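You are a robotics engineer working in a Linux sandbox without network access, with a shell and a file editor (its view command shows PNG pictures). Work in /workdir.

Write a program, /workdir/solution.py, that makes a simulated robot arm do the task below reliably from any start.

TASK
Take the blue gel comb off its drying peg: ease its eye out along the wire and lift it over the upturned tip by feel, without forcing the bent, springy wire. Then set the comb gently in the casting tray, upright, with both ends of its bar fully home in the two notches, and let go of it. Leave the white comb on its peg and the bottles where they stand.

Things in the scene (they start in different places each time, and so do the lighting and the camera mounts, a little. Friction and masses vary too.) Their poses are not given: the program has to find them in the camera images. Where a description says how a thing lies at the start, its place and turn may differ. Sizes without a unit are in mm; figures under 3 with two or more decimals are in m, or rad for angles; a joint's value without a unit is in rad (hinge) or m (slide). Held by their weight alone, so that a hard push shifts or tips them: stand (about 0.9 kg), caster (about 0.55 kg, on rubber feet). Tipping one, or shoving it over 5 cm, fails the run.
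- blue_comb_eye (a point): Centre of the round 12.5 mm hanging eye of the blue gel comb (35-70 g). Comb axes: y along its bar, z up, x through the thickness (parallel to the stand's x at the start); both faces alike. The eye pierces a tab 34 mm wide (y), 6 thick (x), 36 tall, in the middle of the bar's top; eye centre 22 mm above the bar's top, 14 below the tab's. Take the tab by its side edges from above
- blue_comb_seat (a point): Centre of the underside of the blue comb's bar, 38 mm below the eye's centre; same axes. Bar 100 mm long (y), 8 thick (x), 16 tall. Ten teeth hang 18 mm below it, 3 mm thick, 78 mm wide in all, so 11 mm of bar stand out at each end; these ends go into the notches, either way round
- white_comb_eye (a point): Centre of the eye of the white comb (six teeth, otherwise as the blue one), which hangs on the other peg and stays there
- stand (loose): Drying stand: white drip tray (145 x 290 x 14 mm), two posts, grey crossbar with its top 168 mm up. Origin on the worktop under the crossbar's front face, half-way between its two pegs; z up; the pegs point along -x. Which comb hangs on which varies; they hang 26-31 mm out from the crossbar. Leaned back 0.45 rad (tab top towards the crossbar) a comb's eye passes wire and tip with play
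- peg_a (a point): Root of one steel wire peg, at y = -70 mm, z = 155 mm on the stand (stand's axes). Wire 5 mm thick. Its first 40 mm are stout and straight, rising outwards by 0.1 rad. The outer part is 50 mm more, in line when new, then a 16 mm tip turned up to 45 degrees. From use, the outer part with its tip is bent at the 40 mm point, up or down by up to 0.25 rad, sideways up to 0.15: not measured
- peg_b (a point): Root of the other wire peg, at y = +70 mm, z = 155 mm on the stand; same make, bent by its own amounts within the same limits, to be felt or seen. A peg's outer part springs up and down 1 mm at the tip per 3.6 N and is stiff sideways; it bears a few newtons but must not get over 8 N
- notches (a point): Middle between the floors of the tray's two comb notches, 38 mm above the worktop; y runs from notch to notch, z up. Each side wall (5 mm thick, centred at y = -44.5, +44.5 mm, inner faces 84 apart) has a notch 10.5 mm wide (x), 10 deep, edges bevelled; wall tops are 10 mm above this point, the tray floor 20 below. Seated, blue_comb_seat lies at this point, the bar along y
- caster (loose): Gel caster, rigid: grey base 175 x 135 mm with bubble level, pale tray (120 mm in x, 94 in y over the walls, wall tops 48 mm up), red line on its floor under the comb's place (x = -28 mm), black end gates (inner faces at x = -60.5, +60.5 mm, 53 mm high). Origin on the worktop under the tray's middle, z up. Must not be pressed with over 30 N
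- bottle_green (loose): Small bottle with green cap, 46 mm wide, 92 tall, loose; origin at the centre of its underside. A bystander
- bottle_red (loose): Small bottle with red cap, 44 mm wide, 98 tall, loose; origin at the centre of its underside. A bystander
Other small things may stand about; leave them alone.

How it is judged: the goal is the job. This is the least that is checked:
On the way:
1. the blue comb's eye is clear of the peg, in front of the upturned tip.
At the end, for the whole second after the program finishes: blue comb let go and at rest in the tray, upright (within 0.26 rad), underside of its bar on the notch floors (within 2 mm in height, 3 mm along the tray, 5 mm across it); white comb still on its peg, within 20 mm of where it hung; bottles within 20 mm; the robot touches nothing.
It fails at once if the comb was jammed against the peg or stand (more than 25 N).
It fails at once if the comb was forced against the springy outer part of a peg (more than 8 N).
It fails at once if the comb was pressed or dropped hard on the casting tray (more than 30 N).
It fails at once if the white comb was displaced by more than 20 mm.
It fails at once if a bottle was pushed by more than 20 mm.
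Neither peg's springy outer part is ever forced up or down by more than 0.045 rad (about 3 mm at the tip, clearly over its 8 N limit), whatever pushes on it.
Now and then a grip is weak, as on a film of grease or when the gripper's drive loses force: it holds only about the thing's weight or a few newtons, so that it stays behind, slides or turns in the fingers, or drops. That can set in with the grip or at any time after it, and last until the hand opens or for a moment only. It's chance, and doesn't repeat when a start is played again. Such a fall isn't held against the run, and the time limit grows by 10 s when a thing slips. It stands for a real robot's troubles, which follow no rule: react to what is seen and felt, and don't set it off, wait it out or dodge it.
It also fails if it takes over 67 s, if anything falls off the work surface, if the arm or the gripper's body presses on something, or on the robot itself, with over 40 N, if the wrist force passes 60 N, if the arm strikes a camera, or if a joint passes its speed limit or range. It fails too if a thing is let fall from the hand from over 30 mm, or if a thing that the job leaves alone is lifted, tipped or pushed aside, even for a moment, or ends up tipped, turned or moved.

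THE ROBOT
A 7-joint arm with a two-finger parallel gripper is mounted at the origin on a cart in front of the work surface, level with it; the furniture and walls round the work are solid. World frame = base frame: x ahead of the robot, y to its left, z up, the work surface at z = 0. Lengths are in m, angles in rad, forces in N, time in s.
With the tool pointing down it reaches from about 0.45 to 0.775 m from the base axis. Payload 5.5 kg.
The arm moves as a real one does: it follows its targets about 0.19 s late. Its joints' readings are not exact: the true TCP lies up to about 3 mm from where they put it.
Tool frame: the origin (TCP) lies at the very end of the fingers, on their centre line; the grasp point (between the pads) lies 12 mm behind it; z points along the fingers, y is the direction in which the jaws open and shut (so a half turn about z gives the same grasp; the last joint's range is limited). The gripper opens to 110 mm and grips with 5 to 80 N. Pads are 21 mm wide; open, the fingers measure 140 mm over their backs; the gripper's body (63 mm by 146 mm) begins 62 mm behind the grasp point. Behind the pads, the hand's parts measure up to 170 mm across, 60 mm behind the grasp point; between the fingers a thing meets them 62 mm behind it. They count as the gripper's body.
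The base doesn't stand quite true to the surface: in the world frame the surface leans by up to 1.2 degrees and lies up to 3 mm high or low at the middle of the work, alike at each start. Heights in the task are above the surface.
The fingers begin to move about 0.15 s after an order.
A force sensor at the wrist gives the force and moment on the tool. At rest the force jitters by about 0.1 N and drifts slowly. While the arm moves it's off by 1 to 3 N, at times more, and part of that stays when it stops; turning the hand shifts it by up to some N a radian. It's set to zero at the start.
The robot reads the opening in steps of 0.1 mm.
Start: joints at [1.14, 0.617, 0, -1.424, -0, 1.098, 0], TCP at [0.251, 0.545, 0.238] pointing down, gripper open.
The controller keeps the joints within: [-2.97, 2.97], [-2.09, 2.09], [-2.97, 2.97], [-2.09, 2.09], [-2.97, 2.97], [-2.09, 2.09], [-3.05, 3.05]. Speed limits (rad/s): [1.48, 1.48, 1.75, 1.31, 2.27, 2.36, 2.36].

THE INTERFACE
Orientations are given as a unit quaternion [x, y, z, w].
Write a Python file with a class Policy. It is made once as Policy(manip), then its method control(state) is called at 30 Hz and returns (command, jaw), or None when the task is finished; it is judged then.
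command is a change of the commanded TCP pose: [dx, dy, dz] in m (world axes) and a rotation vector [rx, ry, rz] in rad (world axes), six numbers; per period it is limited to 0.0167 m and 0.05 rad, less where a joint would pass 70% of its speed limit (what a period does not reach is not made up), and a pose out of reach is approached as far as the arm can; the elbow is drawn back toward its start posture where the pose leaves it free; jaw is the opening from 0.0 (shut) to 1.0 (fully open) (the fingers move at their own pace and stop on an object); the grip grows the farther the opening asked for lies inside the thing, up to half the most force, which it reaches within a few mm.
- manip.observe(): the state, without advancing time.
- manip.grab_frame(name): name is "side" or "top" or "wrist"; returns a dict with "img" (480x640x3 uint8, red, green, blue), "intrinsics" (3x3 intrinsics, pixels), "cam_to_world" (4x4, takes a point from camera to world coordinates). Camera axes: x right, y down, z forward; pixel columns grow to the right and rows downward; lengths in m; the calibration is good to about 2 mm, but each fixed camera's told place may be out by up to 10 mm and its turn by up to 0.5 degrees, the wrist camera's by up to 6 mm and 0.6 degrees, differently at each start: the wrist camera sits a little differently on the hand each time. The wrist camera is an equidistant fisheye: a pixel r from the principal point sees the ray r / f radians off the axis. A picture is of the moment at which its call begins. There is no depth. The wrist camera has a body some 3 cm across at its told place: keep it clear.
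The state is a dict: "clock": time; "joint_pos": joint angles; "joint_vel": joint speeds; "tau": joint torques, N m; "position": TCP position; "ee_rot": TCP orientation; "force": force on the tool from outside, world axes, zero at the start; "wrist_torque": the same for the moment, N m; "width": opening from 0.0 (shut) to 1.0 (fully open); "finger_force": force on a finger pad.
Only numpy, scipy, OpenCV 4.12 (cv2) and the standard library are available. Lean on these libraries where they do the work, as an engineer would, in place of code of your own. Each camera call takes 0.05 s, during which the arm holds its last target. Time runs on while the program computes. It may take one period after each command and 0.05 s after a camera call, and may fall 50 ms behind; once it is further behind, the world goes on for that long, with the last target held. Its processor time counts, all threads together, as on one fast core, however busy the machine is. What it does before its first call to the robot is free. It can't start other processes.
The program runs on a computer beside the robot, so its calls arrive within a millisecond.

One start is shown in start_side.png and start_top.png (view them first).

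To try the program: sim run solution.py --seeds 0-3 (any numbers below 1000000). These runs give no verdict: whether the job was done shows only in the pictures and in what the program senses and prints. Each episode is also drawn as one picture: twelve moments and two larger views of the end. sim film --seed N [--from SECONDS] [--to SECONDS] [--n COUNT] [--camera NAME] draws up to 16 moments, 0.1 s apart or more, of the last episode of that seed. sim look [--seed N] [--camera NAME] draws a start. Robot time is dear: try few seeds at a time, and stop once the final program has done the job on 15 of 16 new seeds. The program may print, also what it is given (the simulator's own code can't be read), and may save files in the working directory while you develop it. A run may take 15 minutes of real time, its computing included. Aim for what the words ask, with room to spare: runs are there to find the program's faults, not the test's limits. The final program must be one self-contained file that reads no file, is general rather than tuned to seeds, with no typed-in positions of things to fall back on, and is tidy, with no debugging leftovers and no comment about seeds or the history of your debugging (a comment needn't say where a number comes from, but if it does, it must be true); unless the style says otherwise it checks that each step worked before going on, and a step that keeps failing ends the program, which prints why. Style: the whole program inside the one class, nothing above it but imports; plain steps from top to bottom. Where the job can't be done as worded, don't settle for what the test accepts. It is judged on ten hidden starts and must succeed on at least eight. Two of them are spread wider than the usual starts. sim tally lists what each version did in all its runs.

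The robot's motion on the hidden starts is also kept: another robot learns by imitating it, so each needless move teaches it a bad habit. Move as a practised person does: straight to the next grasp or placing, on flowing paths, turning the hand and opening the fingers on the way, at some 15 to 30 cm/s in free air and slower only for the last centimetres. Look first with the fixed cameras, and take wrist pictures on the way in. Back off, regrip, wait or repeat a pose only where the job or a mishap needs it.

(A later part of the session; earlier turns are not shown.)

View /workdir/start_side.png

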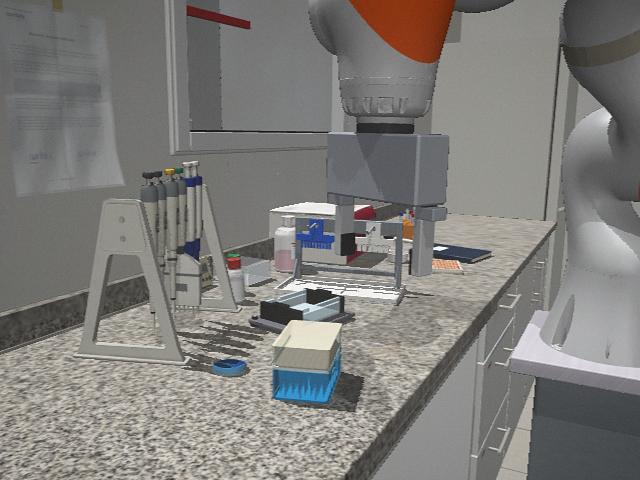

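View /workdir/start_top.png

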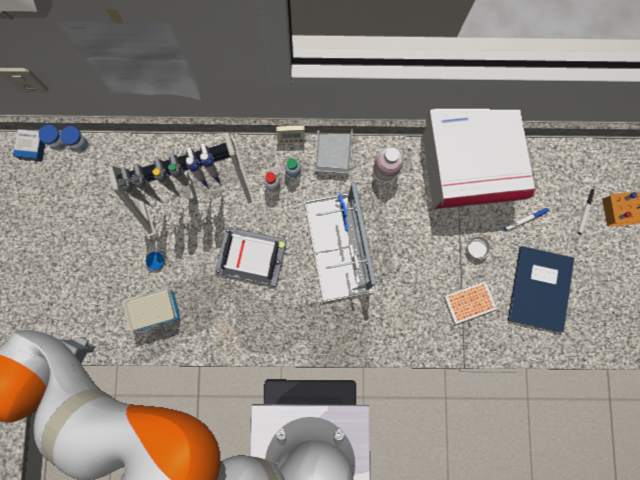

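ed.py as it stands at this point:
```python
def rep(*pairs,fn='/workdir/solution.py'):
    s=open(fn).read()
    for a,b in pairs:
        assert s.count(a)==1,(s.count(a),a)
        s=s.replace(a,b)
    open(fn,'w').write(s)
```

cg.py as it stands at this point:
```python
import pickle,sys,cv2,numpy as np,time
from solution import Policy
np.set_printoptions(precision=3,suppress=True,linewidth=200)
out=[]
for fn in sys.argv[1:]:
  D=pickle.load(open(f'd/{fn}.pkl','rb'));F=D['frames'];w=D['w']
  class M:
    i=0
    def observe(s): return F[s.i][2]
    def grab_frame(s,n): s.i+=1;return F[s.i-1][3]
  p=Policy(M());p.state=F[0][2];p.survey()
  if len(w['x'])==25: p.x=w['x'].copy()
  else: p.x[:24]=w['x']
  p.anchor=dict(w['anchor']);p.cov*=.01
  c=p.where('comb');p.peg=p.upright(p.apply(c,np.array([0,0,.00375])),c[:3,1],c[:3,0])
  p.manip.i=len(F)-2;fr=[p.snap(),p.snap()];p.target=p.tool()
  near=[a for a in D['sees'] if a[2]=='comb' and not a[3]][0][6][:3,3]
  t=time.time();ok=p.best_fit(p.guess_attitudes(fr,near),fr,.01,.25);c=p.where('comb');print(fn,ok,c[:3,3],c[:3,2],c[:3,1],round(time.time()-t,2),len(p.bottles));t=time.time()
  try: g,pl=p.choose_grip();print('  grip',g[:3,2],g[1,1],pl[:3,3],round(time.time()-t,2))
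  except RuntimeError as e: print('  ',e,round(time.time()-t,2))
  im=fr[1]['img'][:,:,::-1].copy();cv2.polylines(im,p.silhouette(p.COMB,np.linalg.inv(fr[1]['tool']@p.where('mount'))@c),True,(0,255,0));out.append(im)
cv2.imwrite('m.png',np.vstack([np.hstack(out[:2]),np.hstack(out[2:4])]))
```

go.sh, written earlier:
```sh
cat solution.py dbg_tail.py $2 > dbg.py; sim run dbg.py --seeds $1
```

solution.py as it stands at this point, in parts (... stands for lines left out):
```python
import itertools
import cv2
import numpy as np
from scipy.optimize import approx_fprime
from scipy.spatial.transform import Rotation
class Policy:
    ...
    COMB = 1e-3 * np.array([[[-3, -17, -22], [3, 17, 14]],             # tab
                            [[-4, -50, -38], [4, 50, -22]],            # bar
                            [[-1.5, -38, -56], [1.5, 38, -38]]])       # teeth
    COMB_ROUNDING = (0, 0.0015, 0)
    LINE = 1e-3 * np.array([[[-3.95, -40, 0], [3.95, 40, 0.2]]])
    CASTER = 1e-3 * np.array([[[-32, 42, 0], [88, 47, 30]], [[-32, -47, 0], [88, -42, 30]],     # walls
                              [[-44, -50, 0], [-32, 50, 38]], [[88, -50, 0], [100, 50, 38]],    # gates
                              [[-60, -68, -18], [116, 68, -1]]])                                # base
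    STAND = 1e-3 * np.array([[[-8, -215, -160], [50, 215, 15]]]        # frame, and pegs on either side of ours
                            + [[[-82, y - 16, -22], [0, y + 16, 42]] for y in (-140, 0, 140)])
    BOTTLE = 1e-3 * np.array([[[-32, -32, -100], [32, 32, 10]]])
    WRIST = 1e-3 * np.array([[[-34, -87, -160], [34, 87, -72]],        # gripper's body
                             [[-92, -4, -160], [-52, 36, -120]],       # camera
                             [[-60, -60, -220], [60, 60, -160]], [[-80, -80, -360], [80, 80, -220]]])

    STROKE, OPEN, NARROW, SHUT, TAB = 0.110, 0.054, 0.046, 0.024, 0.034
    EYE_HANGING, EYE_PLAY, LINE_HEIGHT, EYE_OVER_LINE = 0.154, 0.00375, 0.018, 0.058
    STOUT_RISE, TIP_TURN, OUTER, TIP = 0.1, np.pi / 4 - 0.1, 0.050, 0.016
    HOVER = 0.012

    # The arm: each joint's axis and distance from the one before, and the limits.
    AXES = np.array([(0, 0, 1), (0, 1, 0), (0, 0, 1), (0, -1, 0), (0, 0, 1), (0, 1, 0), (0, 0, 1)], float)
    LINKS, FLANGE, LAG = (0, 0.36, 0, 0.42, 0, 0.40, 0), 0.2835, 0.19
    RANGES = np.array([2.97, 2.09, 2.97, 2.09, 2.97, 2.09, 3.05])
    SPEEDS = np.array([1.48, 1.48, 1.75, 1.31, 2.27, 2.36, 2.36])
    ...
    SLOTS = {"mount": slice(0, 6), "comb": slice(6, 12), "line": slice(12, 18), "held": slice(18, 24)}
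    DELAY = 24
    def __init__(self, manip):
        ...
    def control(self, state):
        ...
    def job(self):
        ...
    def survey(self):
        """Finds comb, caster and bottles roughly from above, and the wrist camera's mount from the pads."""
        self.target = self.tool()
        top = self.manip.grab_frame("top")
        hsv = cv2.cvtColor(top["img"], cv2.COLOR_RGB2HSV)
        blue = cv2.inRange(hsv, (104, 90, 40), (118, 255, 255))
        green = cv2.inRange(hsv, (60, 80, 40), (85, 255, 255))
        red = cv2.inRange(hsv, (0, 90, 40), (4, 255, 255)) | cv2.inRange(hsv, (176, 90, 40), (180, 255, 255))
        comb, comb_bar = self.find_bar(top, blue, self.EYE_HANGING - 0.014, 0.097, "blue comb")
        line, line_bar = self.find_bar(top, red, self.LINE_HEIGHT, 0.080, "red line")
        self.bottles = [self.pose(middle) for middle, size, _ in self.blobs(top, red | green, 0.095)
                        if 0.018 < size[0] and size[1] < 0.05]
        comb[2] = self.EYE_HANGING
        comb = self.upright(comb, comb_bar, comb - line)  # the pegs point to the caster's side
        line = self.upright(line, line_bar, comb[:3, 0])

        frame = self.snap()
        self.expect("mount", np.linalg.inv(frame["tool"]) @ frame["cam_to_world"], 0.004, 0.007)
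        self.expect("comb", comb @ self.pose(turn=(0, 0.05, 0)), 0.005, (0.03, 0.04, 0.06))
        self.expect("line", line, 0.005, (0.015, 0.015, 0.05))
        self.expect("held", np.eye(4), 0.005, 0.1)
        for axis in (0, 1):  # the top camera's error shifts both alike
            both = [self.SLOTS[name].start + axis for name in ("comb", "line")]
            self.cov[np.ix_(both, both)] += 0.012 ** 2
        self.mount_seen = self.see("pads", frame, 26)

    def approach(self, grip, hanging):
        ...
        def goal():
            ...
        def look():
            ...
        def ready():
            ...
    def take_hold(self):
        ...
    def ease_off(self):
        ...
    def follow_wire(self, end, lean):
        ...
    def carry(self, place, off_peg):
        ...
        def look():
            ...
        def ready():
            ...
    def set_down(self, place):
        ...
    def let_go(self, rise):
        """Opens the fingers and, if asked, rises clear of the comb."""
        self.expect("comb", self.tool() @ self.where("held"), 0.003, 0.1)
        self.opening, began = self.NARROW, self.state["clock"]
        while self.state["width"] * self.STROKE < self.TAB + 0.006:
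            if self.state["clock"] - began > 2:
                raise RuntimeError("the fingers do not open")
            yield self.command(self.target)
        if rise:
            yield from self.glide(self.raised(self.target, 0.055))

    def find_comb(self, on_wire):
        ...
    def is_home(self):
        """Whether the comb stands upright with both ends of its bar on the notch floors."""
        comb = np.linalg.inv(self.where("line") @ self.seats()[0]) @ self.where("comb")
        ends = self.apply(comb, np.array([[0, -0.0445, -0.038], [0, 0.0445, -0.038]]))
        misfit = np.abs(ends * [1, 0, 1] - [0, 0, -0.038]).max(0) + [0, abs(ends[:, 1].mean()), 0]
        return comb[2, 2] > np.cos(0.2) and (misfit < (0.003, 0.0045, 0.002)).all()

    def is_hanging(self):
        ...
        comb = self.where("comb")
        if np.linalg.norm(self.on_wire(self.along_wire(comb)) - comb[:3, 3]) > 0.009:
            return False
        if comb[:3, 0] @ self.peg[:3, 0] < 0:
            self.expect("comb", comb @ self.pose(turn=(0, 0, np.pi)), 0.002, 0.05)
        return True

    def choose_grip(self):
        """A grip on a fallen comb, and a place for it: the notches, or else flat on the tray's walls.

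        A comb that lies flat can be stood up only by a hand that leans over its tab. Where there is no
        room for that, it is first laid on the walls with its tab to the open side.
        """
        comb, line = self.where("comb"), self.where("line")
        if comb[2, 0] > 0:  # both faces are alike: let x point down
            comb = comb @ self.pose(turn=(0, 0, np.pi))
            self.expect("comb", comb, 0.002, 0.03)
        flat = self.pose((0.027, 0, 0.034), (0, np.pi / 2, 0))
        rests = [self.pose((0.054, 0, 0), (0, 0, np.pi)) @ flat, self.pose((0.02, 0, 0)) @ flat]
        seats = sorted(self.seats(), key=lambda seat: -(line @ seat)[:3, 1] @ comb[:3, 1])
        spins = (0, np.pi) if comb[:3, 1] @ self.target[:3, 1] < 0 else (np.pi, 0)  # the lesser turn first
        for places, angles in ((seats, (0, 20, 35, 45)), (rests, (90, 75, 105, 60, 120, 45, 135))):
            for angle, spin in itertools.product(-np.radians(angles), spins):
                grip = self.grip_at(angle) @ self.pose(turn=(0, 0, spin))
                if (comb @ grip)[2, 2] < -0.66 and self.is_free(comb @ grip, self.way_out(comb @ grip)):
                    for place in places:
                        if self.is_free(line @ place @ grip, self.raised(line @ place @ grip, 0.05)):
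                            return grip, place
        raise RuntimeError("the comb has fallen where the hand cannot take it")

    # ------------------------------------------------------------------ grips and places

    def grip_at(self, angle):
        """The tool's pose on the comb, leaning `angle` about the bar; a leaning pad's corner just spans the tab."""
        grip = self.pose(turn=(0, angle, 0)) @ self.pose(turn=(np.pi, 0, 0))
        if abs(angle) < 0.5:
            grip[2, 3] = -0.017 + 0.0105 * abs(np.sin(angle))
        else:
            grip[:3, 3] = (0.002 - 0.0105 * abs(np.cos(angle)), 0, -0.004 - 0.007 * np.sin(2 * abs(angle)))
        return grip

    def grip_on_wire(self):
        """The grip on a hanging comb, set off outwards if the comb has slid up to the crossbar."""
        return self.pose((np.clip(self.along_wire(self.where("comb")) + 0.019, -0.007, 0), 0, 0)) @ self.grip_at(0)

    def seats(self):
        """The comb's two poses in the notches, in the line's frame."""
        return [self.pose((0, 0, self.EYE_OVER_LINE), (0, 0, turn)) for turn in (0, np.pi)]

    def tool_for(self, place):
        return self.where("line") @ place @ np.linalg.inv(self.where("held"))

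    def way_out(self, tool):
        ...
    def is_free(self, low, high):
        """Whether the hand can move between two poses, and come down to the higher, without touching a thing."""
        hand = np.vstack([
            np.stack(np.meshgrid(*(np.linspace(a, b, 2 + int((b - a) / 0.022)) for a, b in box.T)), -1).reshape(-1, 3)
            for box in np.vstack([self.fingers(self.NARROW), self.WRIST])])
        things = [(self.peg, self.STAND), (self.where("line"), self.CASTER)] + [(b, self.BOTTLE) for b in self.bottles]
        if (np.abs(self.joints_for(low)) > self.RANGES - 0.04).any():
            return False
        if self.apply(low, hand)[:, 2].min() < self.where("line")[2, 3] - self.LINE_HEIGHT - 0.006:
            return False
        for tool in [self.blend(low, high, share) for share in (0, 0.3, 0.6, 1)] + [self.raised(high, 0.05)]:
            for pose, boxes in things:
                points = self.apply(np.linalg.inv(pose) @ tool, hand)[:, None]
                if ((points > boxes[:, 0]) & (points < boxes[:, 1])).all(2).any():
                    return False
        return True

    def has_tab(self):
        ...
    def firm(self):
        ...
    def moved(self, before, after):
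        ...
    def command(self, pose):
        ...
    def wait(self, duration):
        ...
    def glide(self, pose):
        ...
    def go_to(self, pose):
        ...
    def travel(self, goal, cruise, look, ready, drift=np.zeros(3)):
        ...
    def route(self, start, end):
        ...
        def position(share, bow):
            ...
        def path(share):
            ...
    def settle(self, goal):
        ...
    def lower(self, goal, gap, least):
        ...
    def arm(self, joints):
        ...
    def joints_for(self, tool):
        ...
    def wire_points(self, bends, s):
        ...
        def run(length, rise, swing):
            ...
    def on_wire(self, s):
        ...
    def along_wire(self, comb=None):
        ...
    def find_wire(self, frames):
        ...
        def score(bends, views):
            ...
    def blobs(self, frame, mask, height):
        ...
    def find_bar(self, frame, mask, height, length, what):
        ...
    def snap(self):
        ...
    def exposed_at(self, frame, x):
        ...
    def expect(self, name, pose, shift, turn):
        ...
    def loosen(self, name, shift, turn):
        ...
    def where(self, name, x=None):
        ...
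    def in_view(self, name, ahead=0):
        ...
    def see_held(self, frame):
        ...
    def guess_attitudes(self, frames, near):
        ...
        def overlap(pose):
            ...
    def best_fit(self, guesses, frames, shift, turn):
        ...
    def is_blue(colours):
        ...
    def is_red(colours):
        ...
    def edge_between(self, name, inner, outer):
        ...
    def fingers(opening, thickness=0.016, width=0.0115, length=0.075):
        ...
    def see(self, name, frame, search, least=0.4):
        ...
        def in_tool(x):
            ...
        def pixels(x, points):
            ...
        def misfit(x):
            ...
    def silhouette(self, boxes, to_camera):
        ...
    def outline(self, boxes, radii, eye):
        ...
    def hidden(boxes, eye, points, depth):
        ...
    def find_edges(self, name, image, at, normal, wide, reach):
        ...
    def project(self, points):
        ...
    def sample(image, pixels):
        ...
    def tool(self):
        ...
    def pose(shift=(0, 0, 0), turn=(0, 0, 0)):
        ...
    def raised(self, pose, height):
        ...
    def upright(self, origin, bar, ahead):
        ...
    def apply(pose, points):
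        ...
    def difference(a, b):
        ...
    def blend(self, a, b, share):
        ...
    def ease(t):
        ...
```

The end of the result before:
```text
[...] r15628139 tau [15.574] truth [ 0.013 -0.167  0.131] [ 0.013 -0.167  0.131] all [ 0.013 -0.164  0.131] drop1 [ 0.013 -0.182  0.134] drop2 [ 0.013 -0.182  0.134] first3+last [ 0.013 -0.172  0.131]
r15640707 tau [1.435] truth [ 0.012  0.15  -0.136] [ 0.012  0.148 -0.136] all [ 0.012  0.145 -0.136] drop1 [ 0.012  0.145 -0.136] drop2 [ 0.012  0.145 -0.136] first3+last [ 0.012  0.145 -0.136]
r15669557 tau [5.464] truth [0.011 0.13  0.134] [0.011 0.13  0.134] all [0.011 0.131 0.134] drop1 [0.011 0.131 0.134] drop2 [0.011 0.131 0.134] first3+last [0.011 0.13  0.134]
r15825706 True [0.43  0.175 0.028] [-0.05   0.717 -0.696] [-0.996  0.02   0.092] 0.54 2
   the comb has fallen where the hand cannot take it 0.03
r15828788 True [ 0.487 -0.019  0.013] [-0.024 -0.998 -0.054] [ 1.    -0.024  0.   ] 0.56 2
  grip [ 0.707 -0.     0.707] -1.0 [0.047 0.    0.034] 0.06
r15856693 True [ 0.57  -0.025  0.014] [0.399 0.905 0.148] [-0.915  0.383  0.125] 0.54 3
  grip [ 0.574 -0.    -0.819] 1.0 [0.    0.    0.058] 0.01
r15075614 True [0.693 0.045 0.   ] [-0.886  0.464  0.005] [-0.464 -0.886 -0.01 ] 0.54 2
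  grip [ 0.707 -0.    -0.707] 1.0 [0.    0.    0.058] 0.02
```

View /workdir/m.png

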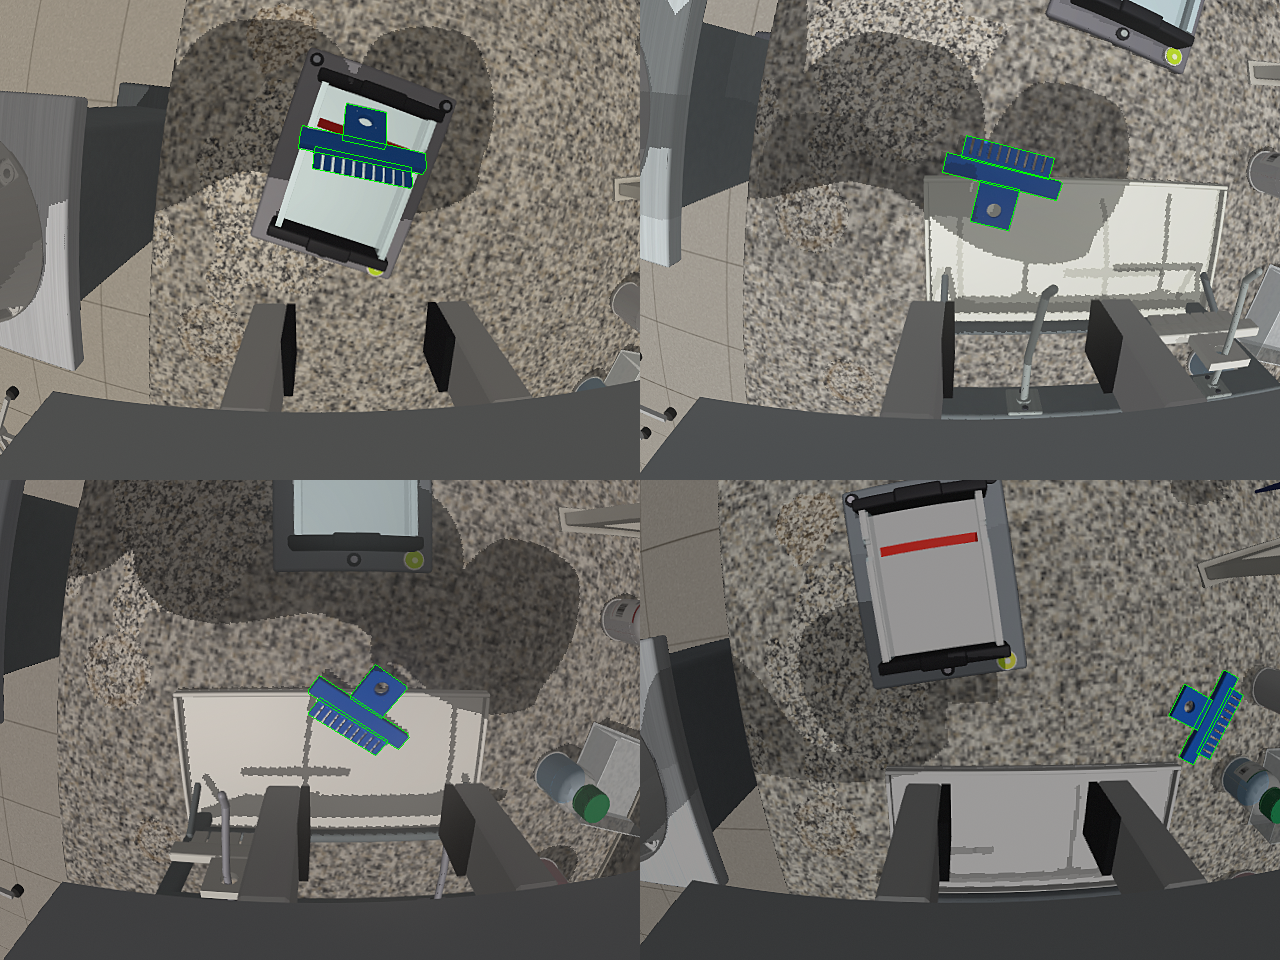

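```bash
cd /workdir; python3 - <<'E'
from ed import rep
rep(("0.054, 0.046, 0.024","0.054, 0.042, 0.024"),("self.TAB + 0.006:","self.TAB + 0.005:"),("(misfit < (0.003, 0.0045, 0.002))","(misfit < (0.003, 0.0045, 0.003))"))
E
python3 cg.py r15825706 r15828788 r15856693 r15075614
for a in "13 0.2" "14 0.32" "10 1.6" "6 0.83"; do set -- $a; sed "s/np.random.default_rng().uniform(0.1,2.3)/$2/" inj_drop.py > inj_t.py; bash go.sh $1 inj_t.py | grep -vE "drawn|1 run" | cut -c1-520; done
```

```text
r15825706 True [0.43  0.175 0.028] [-0.05   0.717 -0.696] [-0.996  0.02   0.092] 0.55 2
   the comb has fallen where the hand cannot take it 0.03
r15828788 True [ 0.487 -0.019  0.013] [-0.024 -0.998 -0.054] [ 1.    -0.024  0.   ] 0.54 2
  grip [ 0.707 -0.     0.707] -1.0 [0.047 0.    0.034] 0.06
r15856693 True [ 0.57  -0.025  0.014] [0.399 0.905 0.148] [-0.915  0.383  0.125] 0.55 3
  grip [ 0.574 -0.    -0.819] 1.0 [0.    0.    0.058] 0.01
r15075614 True [0.693 0.045 0.   ] [-0.886  0.464  0.005] [-0.464 -0.886 -0.01 ] 0.55 2
  grip [ 0.707 -0.    -0.707] 1.0 [0.    0.    0.058] 0.02
seed 13: stopped at 35.39 s: the arm or the gripper's body pressed on something with over 40 N (arm wrist1 on pipette_1_c0) (35.39 s, 0.58 s of it while the program computed)
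  peaks (forces smoothed over 0.04 s; joint_speed as a share of its limit): {'wrist_N': 3.38, 'joint_speed': 0.49}
  printed:
    wire [0.011 0.241 0.09 ] 0.035 7 views 0.101 s
    drop after 0.2
    The comb has dropped.
    fallen at [0.489 0.008 0.014] z-axis [ 0.201 -0.936  0.289] in line frame [ 0.263 -0.055 -0.003] peg [-0.092 -0.006 -0.14 ]
     grip [ 1. -0. -0.] -1.0 place [0.027 0.    0.034] [-1.  0.  0.] 0.03 s
    fallen at [0.569 0.236 0.051] z-axis [0.101 0.995 0.014] in line frame [0.027 0.    0.033] peg [-0.299  0.12  -0.103]
     grip [ 0.707 -0.    -0.707] -1.0 place [0.    0.    0.058] [0. 0. 1.] 0.01 s
seed 14: ran (13.14 s, 0.61 s of it while the program computed)
  peaks (forces smoothed over 0.04 s; joint_speed as a share of its limit): {'wrist_N': 3.54, 'joint_speed': 0.44}
  printed:
    wire [ 0.013  0.148 -0.102] 0.035 7 views 0.097 s
    drop after 0.32
    The comb has dropped.
    fallen at [0.551 0.002 0.005] z-axis [ 0.515  0.838 -0.181] in line frame [ 0.185  0.013 -0.012] peg [-0.131 -0.04  -0.149]
    Stopped: the comb has fallen where the hand cannot take it
    approach@0.0 take_hold@5.0 ease_off@5.3 carry@8.1 find_comb@8.7 end 11.2
    take_hold Fmax 0.5; ease_off Fmax 2.0; carry Fmax 3.7; minfinger 0 fails [(8.83, 'comb', 0.0)] minq {'pads': 0.94, 'line': 1.0, 'comb': 0.28, 'held': 0.85} maxcpu 0.016
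    final seat err mm [212.395 -12.904 -25.345] [-1.961  0.587  1.516]
    /workdir/d/r16128582.pkl
seed 10: ran (27.77 s, 0.6 s of it while the program computed)
  peaks (forces smoothed over 0.04 s; joint_speed as a share of its limit): {'wrist_N': 4.19, 'joint_speed': 0.5}
  printed:
    wire [ 0.011 -0.043  0.051] 0.035 8 views 0.098 s
    drop after 1.6
    The comb has dropped.
    fallen at [0.434 0.184 0.053] z-axis [0.108 0.989 0.101] in line frame [-0.022 -0.     0.037] peg [-0.417  0.133 -0.099]
     grip [ 0.707 -0.    -0.707] 1.0 place [0.    0.    0.058] [0. 0. 1.] 0.02 s
    approach@0.0 take_hold@5.7 ease_off@6.0 carry@8.8 find_comb@10.7 approach@12.6 take_hold@17.5 carry@17.8 set_down@23.9 let_go@25.5 end 26.4
    take_hold Fmax 0.7; ease_off Fmax 1.8; carry Fmax 4.2; set_down Fmax 3.4; let_go Fmax 5.6; minfinger 0 fails [(10.65, 'comb', 0.22)] minq {'comb': 0.37, 'line': 0.97, 'pads': 0.96, 'held': 0.84} maxcpu 0.015
    final seat err mm [-0.003  0.721 -0.268] [ 0.013 -0.003  0.002]
    /workdir/d/r16185899.pkl
seed 6: ran (12.96 s, 0.66 s of it while the program computed)
  peaks (forces smoothed over 0.04 s; joint_speed as a share of its limit): {'wrist_N': 3.81, 'joint_speed': 0.49}
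  printed:
    wire [0.009 0.069 0.051] 0.035 8 views 0.105 s
    drop after 0.83
    The comb has dropped.
    fallen at [ 0.704  0.1   -0.001] z-axis [-0.808 -0.589  0.004] in line frame [ 0.121  0.242 -0.019] peg [-0.207  0.086 -0.155]
    Stopped: the comb has fallen where the hand cannot take it
    approach@0.0 take_hold@5.0 ease_off@5.3 carry@8.0 find_comb@9.1 end 11.0
    take_hold Fmax 1.0; ease_off Fmax 1.7; carry Fmax 4.1; minfinger 0 fails [(9.11, 'comb', 0.33), (11.01, 'comb', 0.15), (11.01, 'comb', 0.2), (11.01, 'comb', 0.18)] minq {'comb': 0.21, 'pads': 0.99, 'line': 1.0, 'held': 0.86} maxcpu 0.018
    final seat err mm [100.643 274.131 -38.974] [ 0.783  1.429 -0.802]
    /workdir/d/r16217053.pkl
```

```bash
cd /workdir; python3 - <<'E'
from ed import rep
s=open('solution.py').read()
def part(a,b): return s[s.index(a):s.index(b)]
rep((part("    def choose_grip(","    # ------------------------------------------------------------------ grips"),'''    def choose_grip(self):
        """A grip on a fallen comb, and a place for it: the notches, or else flat on the tray's walls.

        A comb that lies flat can be stood up only by a hand that leans over its tab. Where there is no
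        room for that, it is first laid on the walls. The wrist is kept as far as may be over the
        stretch between stand and caster, where nothing else stands.
        """
        comb, line = self.where("comb"), self.where("line")
        if comb[2, 0] > 0:  # both faces are alike: let x point down
            comb = comb @ self.pose(turn=(0, 0, np.pi))
            self.expect("comb", comb, 0.002, 0.03)

        def cost(tool, high):
            if tool[2, 2] > -0.66 or not self.is_free(tool, high):
                return np.inf
            stretch = np.linspace(self.peg[:2, 3], line[:2, 3], 20)
            return np.linalg.norm(stretch - (tool[:2, 3] - self.FLANGE * tool[:2, 2]), axis=1).min()

        def grips(angles):
            return [self.grip_at(-np.radians(angle)) @ self.pose(turn=(0, 0, spin))
                    for angle in angles for spin in (0, np.pi)]

        def place_cost(place, grip):
            return cost(line @ place @ grip, self.raised(line @ place @ grip, 0.05))

        flat = self.pose((0.027, 0, 0.034), (0, np.pi / 2, 0))
        rests = [self.pose((0.02, 0, 0)) @ flat, self.pose((0.054, 0, 0), (0, 0, np.pi)) @ flat]
        places = [(seat, 0) for seat in self.seats()]
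        places += [(rest, 0.12 + min(0.3, *(place_cost(rest, grip) for grip in grips([45])))) for rest in rests]
        options = []
        for grip in grips((0, 20, 35, 45, 60, 75, 90, 105, 120, 135)):
            pick = comb @ grip
            pick_cost = cost(pick, self.way_out(pick)) + 0.02 * np.linalg.norm(self.difference(self.target, pick)[1])
            if pick_cost < np.inf:
                options += [(pick_cost + place_cost(place, grip) + later, grip, place) for place, later in places]
        total, grip, place = min(options, key=lambda option: option[0], default=(np.inf, None, None))
        if total == np.inf:
            raise RuntimeError("the comb has fallen where the hand cannot take it")
        return grip, place

'''))
E
python3 cg.py r15825706 r15828788 r15856693 r15075614; python3 cg.py r15825706 r16128582 r16217053 r15828788
cat >> cg.py <<'E'
E
sed -e 's/^  im=fr\[1\]/  c=p.where("comb");print([b[:3,3] for b in p.bottles])\n  for a in (45,60,75,90,105,120,135):\n    T=c@p.grip_at(-np.radians(a));hand=np.vstack([np.stack(np.meshgrid(*(np.linspace(a,b,2+int((b-a)\/.022)) for a,b in box.T)),-1).reshape(-1,3) for box in np.vstack([p.fingers(p.NARROW),p.WRIST])])\n    hit=lambda P,B:((p.apply(np.linalg.inv(P)@T,hand)[:,None]>B[:,0])\&(p.apply(np.linalg.inv(P)@T,hand)[:,None]<B[:,1])).all(2).sum(0)\n    print("   ",a,T[2,2].round(2),p.joints_for(T),p.apply(T,hand)[:,2].min().round(4),hit(p.peg,p.STAND),hit(p.where("line"),p.CASTER),[hit(b,p.BOTTLE) for b in p.bottles])\n&/' cg.py > cg2.py; python3 cg2.py r15825706 r16128582 r16217053 r15828788 | head -30
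```

View /workdir/m.png

```text
r15825706 True [0.43  0.175 0.028] [-0.05   0.717 -0.696] [-0.996  0.02   0.092] 0.55 2
   the comb has fallen where the hand cannot take it 0.07
r15828788 True [ 0.487 -0.019  0.013] [-0.024 -0.998 -0.054] [ 1.    -0.024  0.   ] 0.54 2
  grip [ 0.707 -0.     0.707] -1.0 [0.047 0.    0.034] 0.08
r15856693 True [ 0.57  -0.025  0.014] [0.399 0.905 0.148] [-0.915  0.383  0.125] 0.53 3
  grip [ 0.574 -0.    -0.819] 1.0 [0.    0.    0.058] 0.11
r15075614 True [0.693 0.045 0.   ] [-0.886  0.464  0.005] [-0.464 -0.886 -0.01 ] 0.52 2
  grip [ 0.707 -0.    -0.707] 1.0 [0.    0.    0.058] 0.2
r15825706 True [0.43  0.175 0.028] [-0.05   0.717 -0.696] [-0.996  0.02   0.092] 0.52 2
   the comb has fallen where the hand cannot take it 0.07
r16128582 True [0.552 0.002 0.005] [ 0.515  0.838 -0.181] [-0.855  0.486 -0.184] 0.55 3
   the comb has fallen where the hand cannot take it 0.08
r16217053 True [ 0.704  0.1   -0.001] [-0.808 -0.589  0.004] [ 0.589 -0.808 -0.004] 0.52 2
   the comb has fallen where the hand cannot take it 0.1
r15828788 True [ 0.487 -0.019  0.013] [-0.024 -0.998 -0.054] [ 1.    -0.024  0.   ] 0.53 2
  grip [ 0.707 -0.     0.707] -1.0 [0.047 0.    0.034] 0.08
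r15825706 True [0.43  0.175 0.028] [-0.05   0.717 -0.696] [-0.996  0.02   0.092] 0.53 2
   the comb has fallen where the hand cannot take it 0.07
[array([ 0.772, -0.064,  0.095]), array([0.771, 0.065, 0.095])]
    45 -0.01 [ 0.805  1.515  0.    -1.072 -0.821  1.958  2.654] -0.0445 [0 0 0 0] [0 0 8 0 0] [array([0]), array([0])]
    60 -0.27 [ 0.785  1.353 -0.    -1.218 -0.718  1.729  2.668] 0.0129 [0 0 0 0] [0 0 4 0 0] [array([0]), array([0])]
    75 -0.51 [ 0.745  1.198  0.    -1.366 -0.631  1.489  2.651] 0.0212 [0 0 0 0] [0 0 5 0 0] [array([0]), array([0])]
    90 -0.71 [ 0.683  1.055  0.    -1.511 -0.545  1.241  2.596] 0.0188 [0 0 0 0] [0 0 5 0 0] [array([0]), array([0])]
    105 -0.87 [ 0.603  0.928  0.    -1.642 -0.43   1.     2.483] 0.0207 [0 0 0 0] [0 0 2 0 0] [array([0]), array([0])]
    120 -0.96 [ 0.498  0.83   0.    -1.76  -0.247  0.772  2.274] 0.0236 [0 0 0 0] [0 1 2 0 0] [array([0]), array([0])]
    135 -1.0 [ 0.37   0.772  0.    -1.857  0.082  0.595  1.892] 0.0272 [0 0 0 0] [0 1 4 0 0] [array([0]), array([0])]
r16128582 True [0.552 0.002 0.005] [ 0.515  0.838 -0.181] [-0.855  0.486 -0.184] 0.55 3
   the comb has fallen where the hand cannot take it 0.08
[array([0.789, 0.113, 0.095]), array([ 0.769, -0.056,  0.095]), array([ 0.685, -0.339,  0.095])]
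    45 -0.55 [ 0.322  1.307 -0.    -1.111 -0.681  1.515  2.84 ] -0.0038 [0 0 0 0] [0 0 0 6 2] [array([0]), array([0]), array([0])]
    60 -0.75 [ 0.282  1.138  0.    -1.34  -0.636  1.203  2.839] -0.004 [0 0 0 0] [0 0 0 5 0] [array([0]), array([0]), array([0])]
    75 -0.89 [ 0.218  1.     0.    -1.536 -0.592  0.885  2.793] -0.0044 [0 0 0 0] [0 0 0 2 0] [array([0]), array([0]), array([0])]
    90 -0.97 [ 0.129  0.902  0.    -1.699 -0.498  0.563  2.66 ] -0.0048 [0 0 1 0] [0 0 0 1 0] [array([0]), array([0]), array([0])]
    105 -0.98 [ 0.018  0.842  0.    -1.827 -0.102  0.276  2.194] -0.0016 [0 2 3 0] [0 0 0 0 0] [array([0]), array([0]), array([0])]
    120 -0.93 [-0.114  0.841  0.    -1.907  1.217  0.255  0.773] -0.0025 [ 0 16  3  0] [0 0 0 0 0] [array([0]), array([0]), array([0])]
    135 -0.81 [-0.251  0.901  0.    -1.933  1.64   0.531  0.224] -0.0033 [19 28  0  0] [0 0 0 0 0] [array([0]), array([0]), array([0])]
r16217053 True [ 0.704  0.1   -0.001] [-0.808 -0.589  0.004] [ 0.589 -0.808 -0.004] 0.53 2
   the comb has fallen where the hand cannot take it 0.1
[array([0.792, 0.064, 0.095]), array([ 0.763, -0.036,  0.095])]
    45 -0.71 [-0.022  1.072  0.    -1.592  1.945  0.479 -2.482] -0.0036 [ 8  8 21  0] [0 0 0 0 0] [array([0]), array([0])]
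    60 -0.87 [ 0.036  1.045 -0.    -1.463  0.991  0.342 -1.492] -0.0033 [ 0  0 13  0] [0 0 0 0 0] [array([0]), array([0])]
    75 -0.97 [ 0.093  1.087  0.    -1.266  0.246  0.583 -0.729] -0.003 [0 0 0 0] [0 0 0 0 0] [array([4]), array([0])]
    90 -1.0 [ 0.142  1.198  0.    -0.993  0.002  0.957 -0.489] -0.0028 [0 0 0 0] [0 0 0 0 0] [array([15]), array([0])]
    105 -0.96 [ 0.185  1.389  0.    -0.601 -0.111  1.396 -0.413] -0.0031 [0 0 0 0] [0 0 0 0 0] [array([21]), array([0])]
    120 -0.86 [ 3.142  1.705 -0.     0.001 -0.205  1.924 -0.431] -0.0034 [0 0 0 0] [0 0 0 0 0] [array([30]), array([0])]
    135 -0.7 [ 3.142  1.728 -0.    -0.034 -0.26   2.113 -0.41 ] -0.0036 [0 0 0 0] [0 0 0 0 0] [array([31]), array([0])]
```

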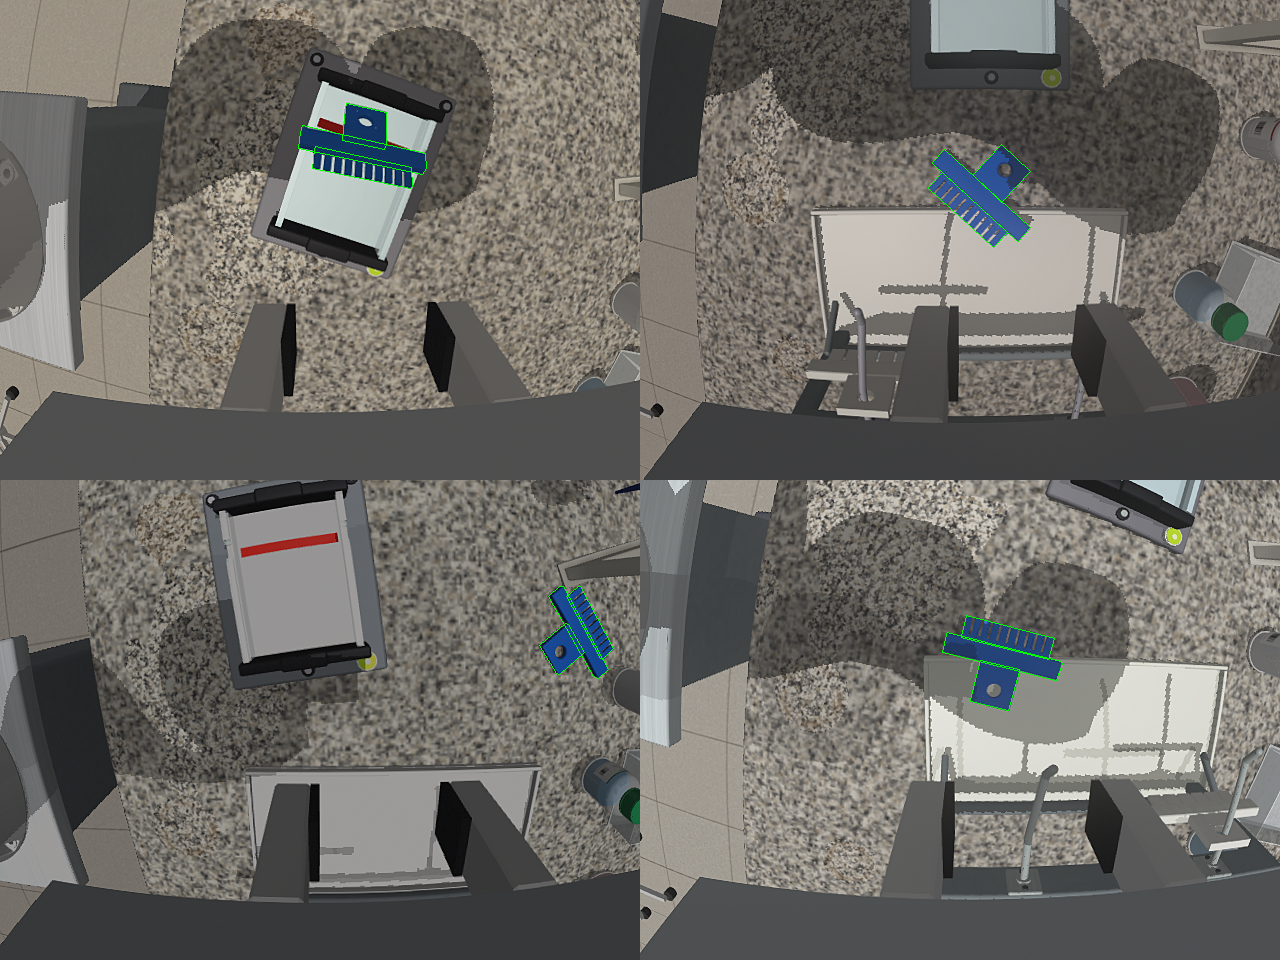

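```bash
cd /workdir; python3 - <<'E'
from ed import rep
rep(("[[[-34, -87, -160], [34, 87, -72]],        #","[[[-33, -76, -160], [33, 76, -73]],        #"),
("[[-60, -60, -220], [60, 60, -160]], [[-80, -80, -360], [80, 80, -220]]])","[[-52, -52, -220], [52, 52, -160]],       # flange\n                             [[-75, -75, -360], [75, 75, -220]]])      # last link"),
('''        things = [(self.peg, self.STAND), (self.where("line"), self.CASTER)] + [(b, self.BOTTLE) for b in self.bottles]
''','''        top_error = self.x[self.SLOTS["line"]][:3]
        things = [(self.peg, self.STAND), (self.where("line"), self.CASTER)]
        things += [(self.pose(cap + top_error), self.BOTTLE) for cap in self.bottles]
'''),
("[self.pose(middle) for middle, size, _ in self.blobs(top, red | green, 0.095)","[cap for cap, size, _ in self.blobs(top, red | green, 0.095)"),
("[[[-32, -32, -100], [32, 32, 10]]]","[[[-28, -28, -100], [28, 28, 8]]]"))
E
python3 cg.py r15825706 r16128582 r16217053 r15828788
for a in "13 0.7" "16 0.9" "17 1.2"; do set -- $a; sed "s/np.random.default_rng().uniform(0.1,2.3)/$2/" inj_drop.py > inj_t.py; bash go.sh $1 inj_t.py | grep -vE "drawn|1 run" | cut -c1-520; done
```

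```text
r15825706 True [0.43  0.175 0.028] [-0.05   0.717 -0.696] [-0.996  0.02   0.092] 0.54 2
   the comb has fallen where the hand cannot take it 0.07
r16128582 True [0.552 0.002 0.005] [ 0.515  0.838 -0.181] [-0.855  0.486 -0.184] 0.53 3
   the comb has fallen where the hand cannot take it 0.07
r16217053 True [ 0.704  0.1   -0.001] [-0.808 -0.589  0.004] [ 0.589 -0.808 -0.004] 0.51 2
  grip [ 0.966 -0.    -0.259] -1.0 [0.027 0.    0.034] 0.12
r15828788 True [ 0.487 -0.019  0.013] [-0.024 -0.998 -0.054] [ 1.    -0.024  0.   ] 0.54 2
  grip [ 0.707 -0.     0.707] -1.0 [0.047 0.    0.034] 0.08
seed 13: ran (61.64 s, 1.68 s of it while the program computed)
  peaks (forces smoothed over 0.04 s; joint_speed as a share of its limit): {'wrist_N': 3.86, 'joint_speed': 0.49}
  printed:
    wire [0.011 0.237 0.09 ] 0.035 7 views 0.091 s
    drop after 0.7
    The comb has dropped.
    fallen at [0.45  0.042 0.   ] z-axis [-0.122 -0.993  0.006] in line frame [ 0.232 -0.098 -0.017] peg [-0.134 -0.037 -0.154]
     grip [ 0.966 -0.     0.259] -1.0 place [0.027 0.    0.034] [-1.  0.  0.] 0.14 s
    fallen at [0.569 0.236 0.051] z-axis [0.101 0.995 0.004] in line frame [0.027 0.    0.034] peg [-0.299  0.12  -0.103]
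     grip [ 1. -0. -0.] -1.0 place [0.027 0.    0.034] [-1.  0.  0.] 0.21 s
    fallen at [0.569 0.236 0.052] z-axis [0.1   0.995 0.026] in line frame [0.027 0.    0.034] peg [-0.299  0.12  -0.103]
     grip [ 1. -0. -0.] -1.0 place [0.027 0.    0.034] [-1.  0.  0.] 0.22 s
    fallen at [0.569 0.236 0.051] z-axis [0.1   0.995 0.006] in line frame [0.027 0.    0.034] peg [-0.299  0.12  -0.103]
     grip [ 1. -0. -0.] -1.0 place [0.027 0.    0.034] [-1.  0.  0.] 0.21 s
    fallen at [0.569 0.236 0.051] z-axis [0.104 0.994 0.019] in line frame [0.027 0.    0.034] peg [-0.298  0.12  -0.103]
     grip [ 1. -0. -0.] -1.0 place [0.027 0.    0.034] [-1.  0.  0.] 0.21 s
    fallen at [0.569 0.236 0.051] z-axis [0.099 0.995 0.015] in line frame [0.027 0.    0.034] peg [-0.299  0.12  -0.103]
     grip [ 1. -0. -0.] -1.0 place [0.027 0.    0.034] [-1.  0.  0.] 0.21 s
    Stopped: the comb is still not in the notches after six grips
    approach@0.0 take_hold@4.8 ease_off@5.0 carry@7.8 find_comb@8.8 approach@11.3 take_hold@15.4 carry@15.7 set_down@22.4 let_go@24.1 approach@25.0 take_hold@28.2 carry@28.4 set_down@31.1 let_go@32.9 approach@33.8 take_hold@36.9 carry@37.1 set_down@39.9 let_go@41.6 approach@42.6 take_hold@45.7 carry@45.9 set_down@48.6 let_go@50.4 approach@51.3 take_hold@54.4 carry@54.6 set_down@57.3 let_go@59.1 end 60.0
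    take_hold Fmax 1.1; ease_off Fmax 2.3; carry Fmax 3.8; set_down Fmax 3.0; let_go Fmax 4.1; minfinger 0 fails [(8.98, 'comb', 0.0), (20.35, 'line', 0.0), (20.6, 'line', 0.0), (20.85, 'line', 0.0), (21.1, 'line', 0.17), (21.35, 'line', 0.12), (21.6, 'line', 0.0), (21.85, 'line', 0.0), (22.1, 'line', 0.0), (29.53, 'line', 0.0), (29.78, 'line', 0.0), (30.03, 'line', 0.0)] minq {'comb': 0.61, 'held': 0.53, 'pads': 1.0, 'line': 1.0} maxcpu 0.016
    final seat err mm [65.142  0.301 13.145] [ 2.204 -0.004 -2.233]
    /workdir/d/r16405158.pkl
seed 16: ran (42.02 s, 1.02 s of it while the program computed)
  peaks (forces smoothed over 0.04 s; joint_speed as a share of its limit): {'wrist_N': 3.67, 'joint_speed': 0.48}
  printed:
    wire [ 0.009  0.072 -0.114] 0.035 7 views 0.096 s
    drop after 0.9
    The comb has dropped.
    fallen at [0.572 0.024 0.   ] z-axis [-0.948  0.318  0.01 ] in line frame [ 0.199  0.012 -0.017] peg [-0.237  0.038 -0.153]
     grip [ 0.966 -0.    -0.259] 1.0 place [0.047 0.    0.034] [1. 0. 0.] 0.18 s
    fallen at [0.518 0.166 0.051] z-axis [ 0.283 -0.959 -0.003] in line frame [0.047 0.    0.034] peg [-0.375 -0.027 -0.103]
     grip [ 0.707 -0.    -0.707] 1.0 place [0.    0.    0.058] [0. 0. 1.] 0.25 s
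    approach@0.0 take_hold@5.2 ease_off@5.5 carry@8.2 find_comb@9.4 approach@11.4 take_hold@17.2 carry@17.4 set_down@25.3 let_go@26.9 approach@27.9 take_hold@31.5 carry@31.7 set_down@37.8 let_go@39.7 end 40.6
    take_hold Fmax 0.7; ease_off Fmax 2.0; carry Fmax 5.1; set_down Fmax 2.2; let_go Fmax 4.3; minfinger 0 fails [(9.38, 'comb', 0.37)] minq {'line': 0.6, 'pads': 0.99, 'comb': 0.21, 'held': 0.74} maxcpu 0.015
    final seat err mm [ 0.345 -0.483 -0.315] [-0.024  0.013  3.141]
    /workdir/d/r16488418.pkl
seed 17: ran (61.99 s, 1.38 s of it while the program computed)
  peaks (forces smoothed over 0.04 s; joint_speed as a share of its limit): {'wrist_N': 4.12, 'joint_speed': 0.5}
  printed:
    wire [ 0.013 -0.129  0.022] 0.035 8 views 0.098 s
    drop after 1.2
    The comb has dropped.
    fallen at [0.386 0.03  0.001] z-axis [-0.19  -0.962 -0.195] in line frame [ 0.171  0.    -0.015] peg [-0.276 -0.02  -0.151]
     grip [ 0.866 -0.     0.5  ] -1.0 place [0.047 0.    0.034] [1. 0. 0.] 0.09 s
    fallen at [0.415 0.15  0.05 ] z-axis [-0.223 -0.975 -0.004] in line frame [0.047 0.    0.033] peg [-0.397 -0.    -0.102]
     grip [ 1. -0. -0.] -1.0 place [0.027 0.    0.034] [-1.  0.  0.] 0.14 s
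    fallen at [0.419 0.169 0.05 ] z-axis [0.22  0.975 0.023] in line frame [0.027 0.    0.035] peg [-0.417  0.003 -0.102]
     grip [ 1. -0. -0.] -1.0 place [0.027 0.    0.034] [-1.  0.  0.] 0.14 s
    fallen at [0.419 0.169 0.05 ] z-axis [0.22  0.975 0.023] in line frame [0.027 0.    0.035] peg [-0.417  0.003 -0.102]
     grip [ 1. -0. -0.] -1.0 place [0.027 0.    0.034] [-1.  0.  0.] 0.14 s
    fallen at [0.419 0.169 0.05 ] z-axis [0.221 0.975 0.019] in line frame [0.027 0.    0.035] peg [-0.417  0.003 -0.102]
     grip [ 1. -0. -0.] -1.0 place [0.027 0.    0.034] [-1.  0.  0.] 0.14 s
    fallen at [0.419 0.169 0.05 ] z-axis [0.22  0.975 0.021] in line frame [0.027 0.    0.034] peg [-0.417  0.003 -0.102]
     grip [ 1. -0. -0.] -1.0 place [0.027 0.    0.034] [-1.  0.  0.] 0.15 s
    Stopped: the comb is still not in the notches after six grips
    approach@0.0 take_hold@5.7 ease_off@6.0 carry@8.8 find_comb@10.3 approach@12.3 take_hold@16.4 carry@16.6 set_down@19.8 let_go@21.6 approach@22.5 take_hold@26.1 carry@26.4 set_down@32.7 let_go@34.0 approach@35.0 take_hold@38.1 carry@38.3 set_down@41.0 let_go@42.5 approach@43.4 take_hold@46.5 carry@46.7 set_down@49.5 let_go@51.0 approach@51.9 take_hold@55.0 carry@55.2 set_down@58.1 let_go@59.5 end 60.4
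    take_hold Fmax 2.3; ease_off Fmax 2.0; carry Fmax 4.7; set_down Fmax 3.5; let_go Fmax 5.5; minfinger 0 fails [(10.41, 'comb', 0.0), (29.25, 'line', 0.38), (29.5, 'line', 0.25), (29.75, 'line', 0.23), (31.0, 'line', 0.0), (31.25, 'line', 0.0), (31.5, 'line', 0.0), (31.75, 'line', 0.0), (32.0, 'line', 0.0), (39.44, 'line', 0.0), (39.69, 'line', 0.0), (39.94, 'line', 0.0)] minq {'line': 0.45, 'held': 0.76, 'comb': 0.4, 'pads': 0.69} maxcpu 0.015
    final seat err mm [65.16   0.152 14.254] [ 2.21  -0.014 -2.224]
    /workdir/d/r16576016.pkl
```

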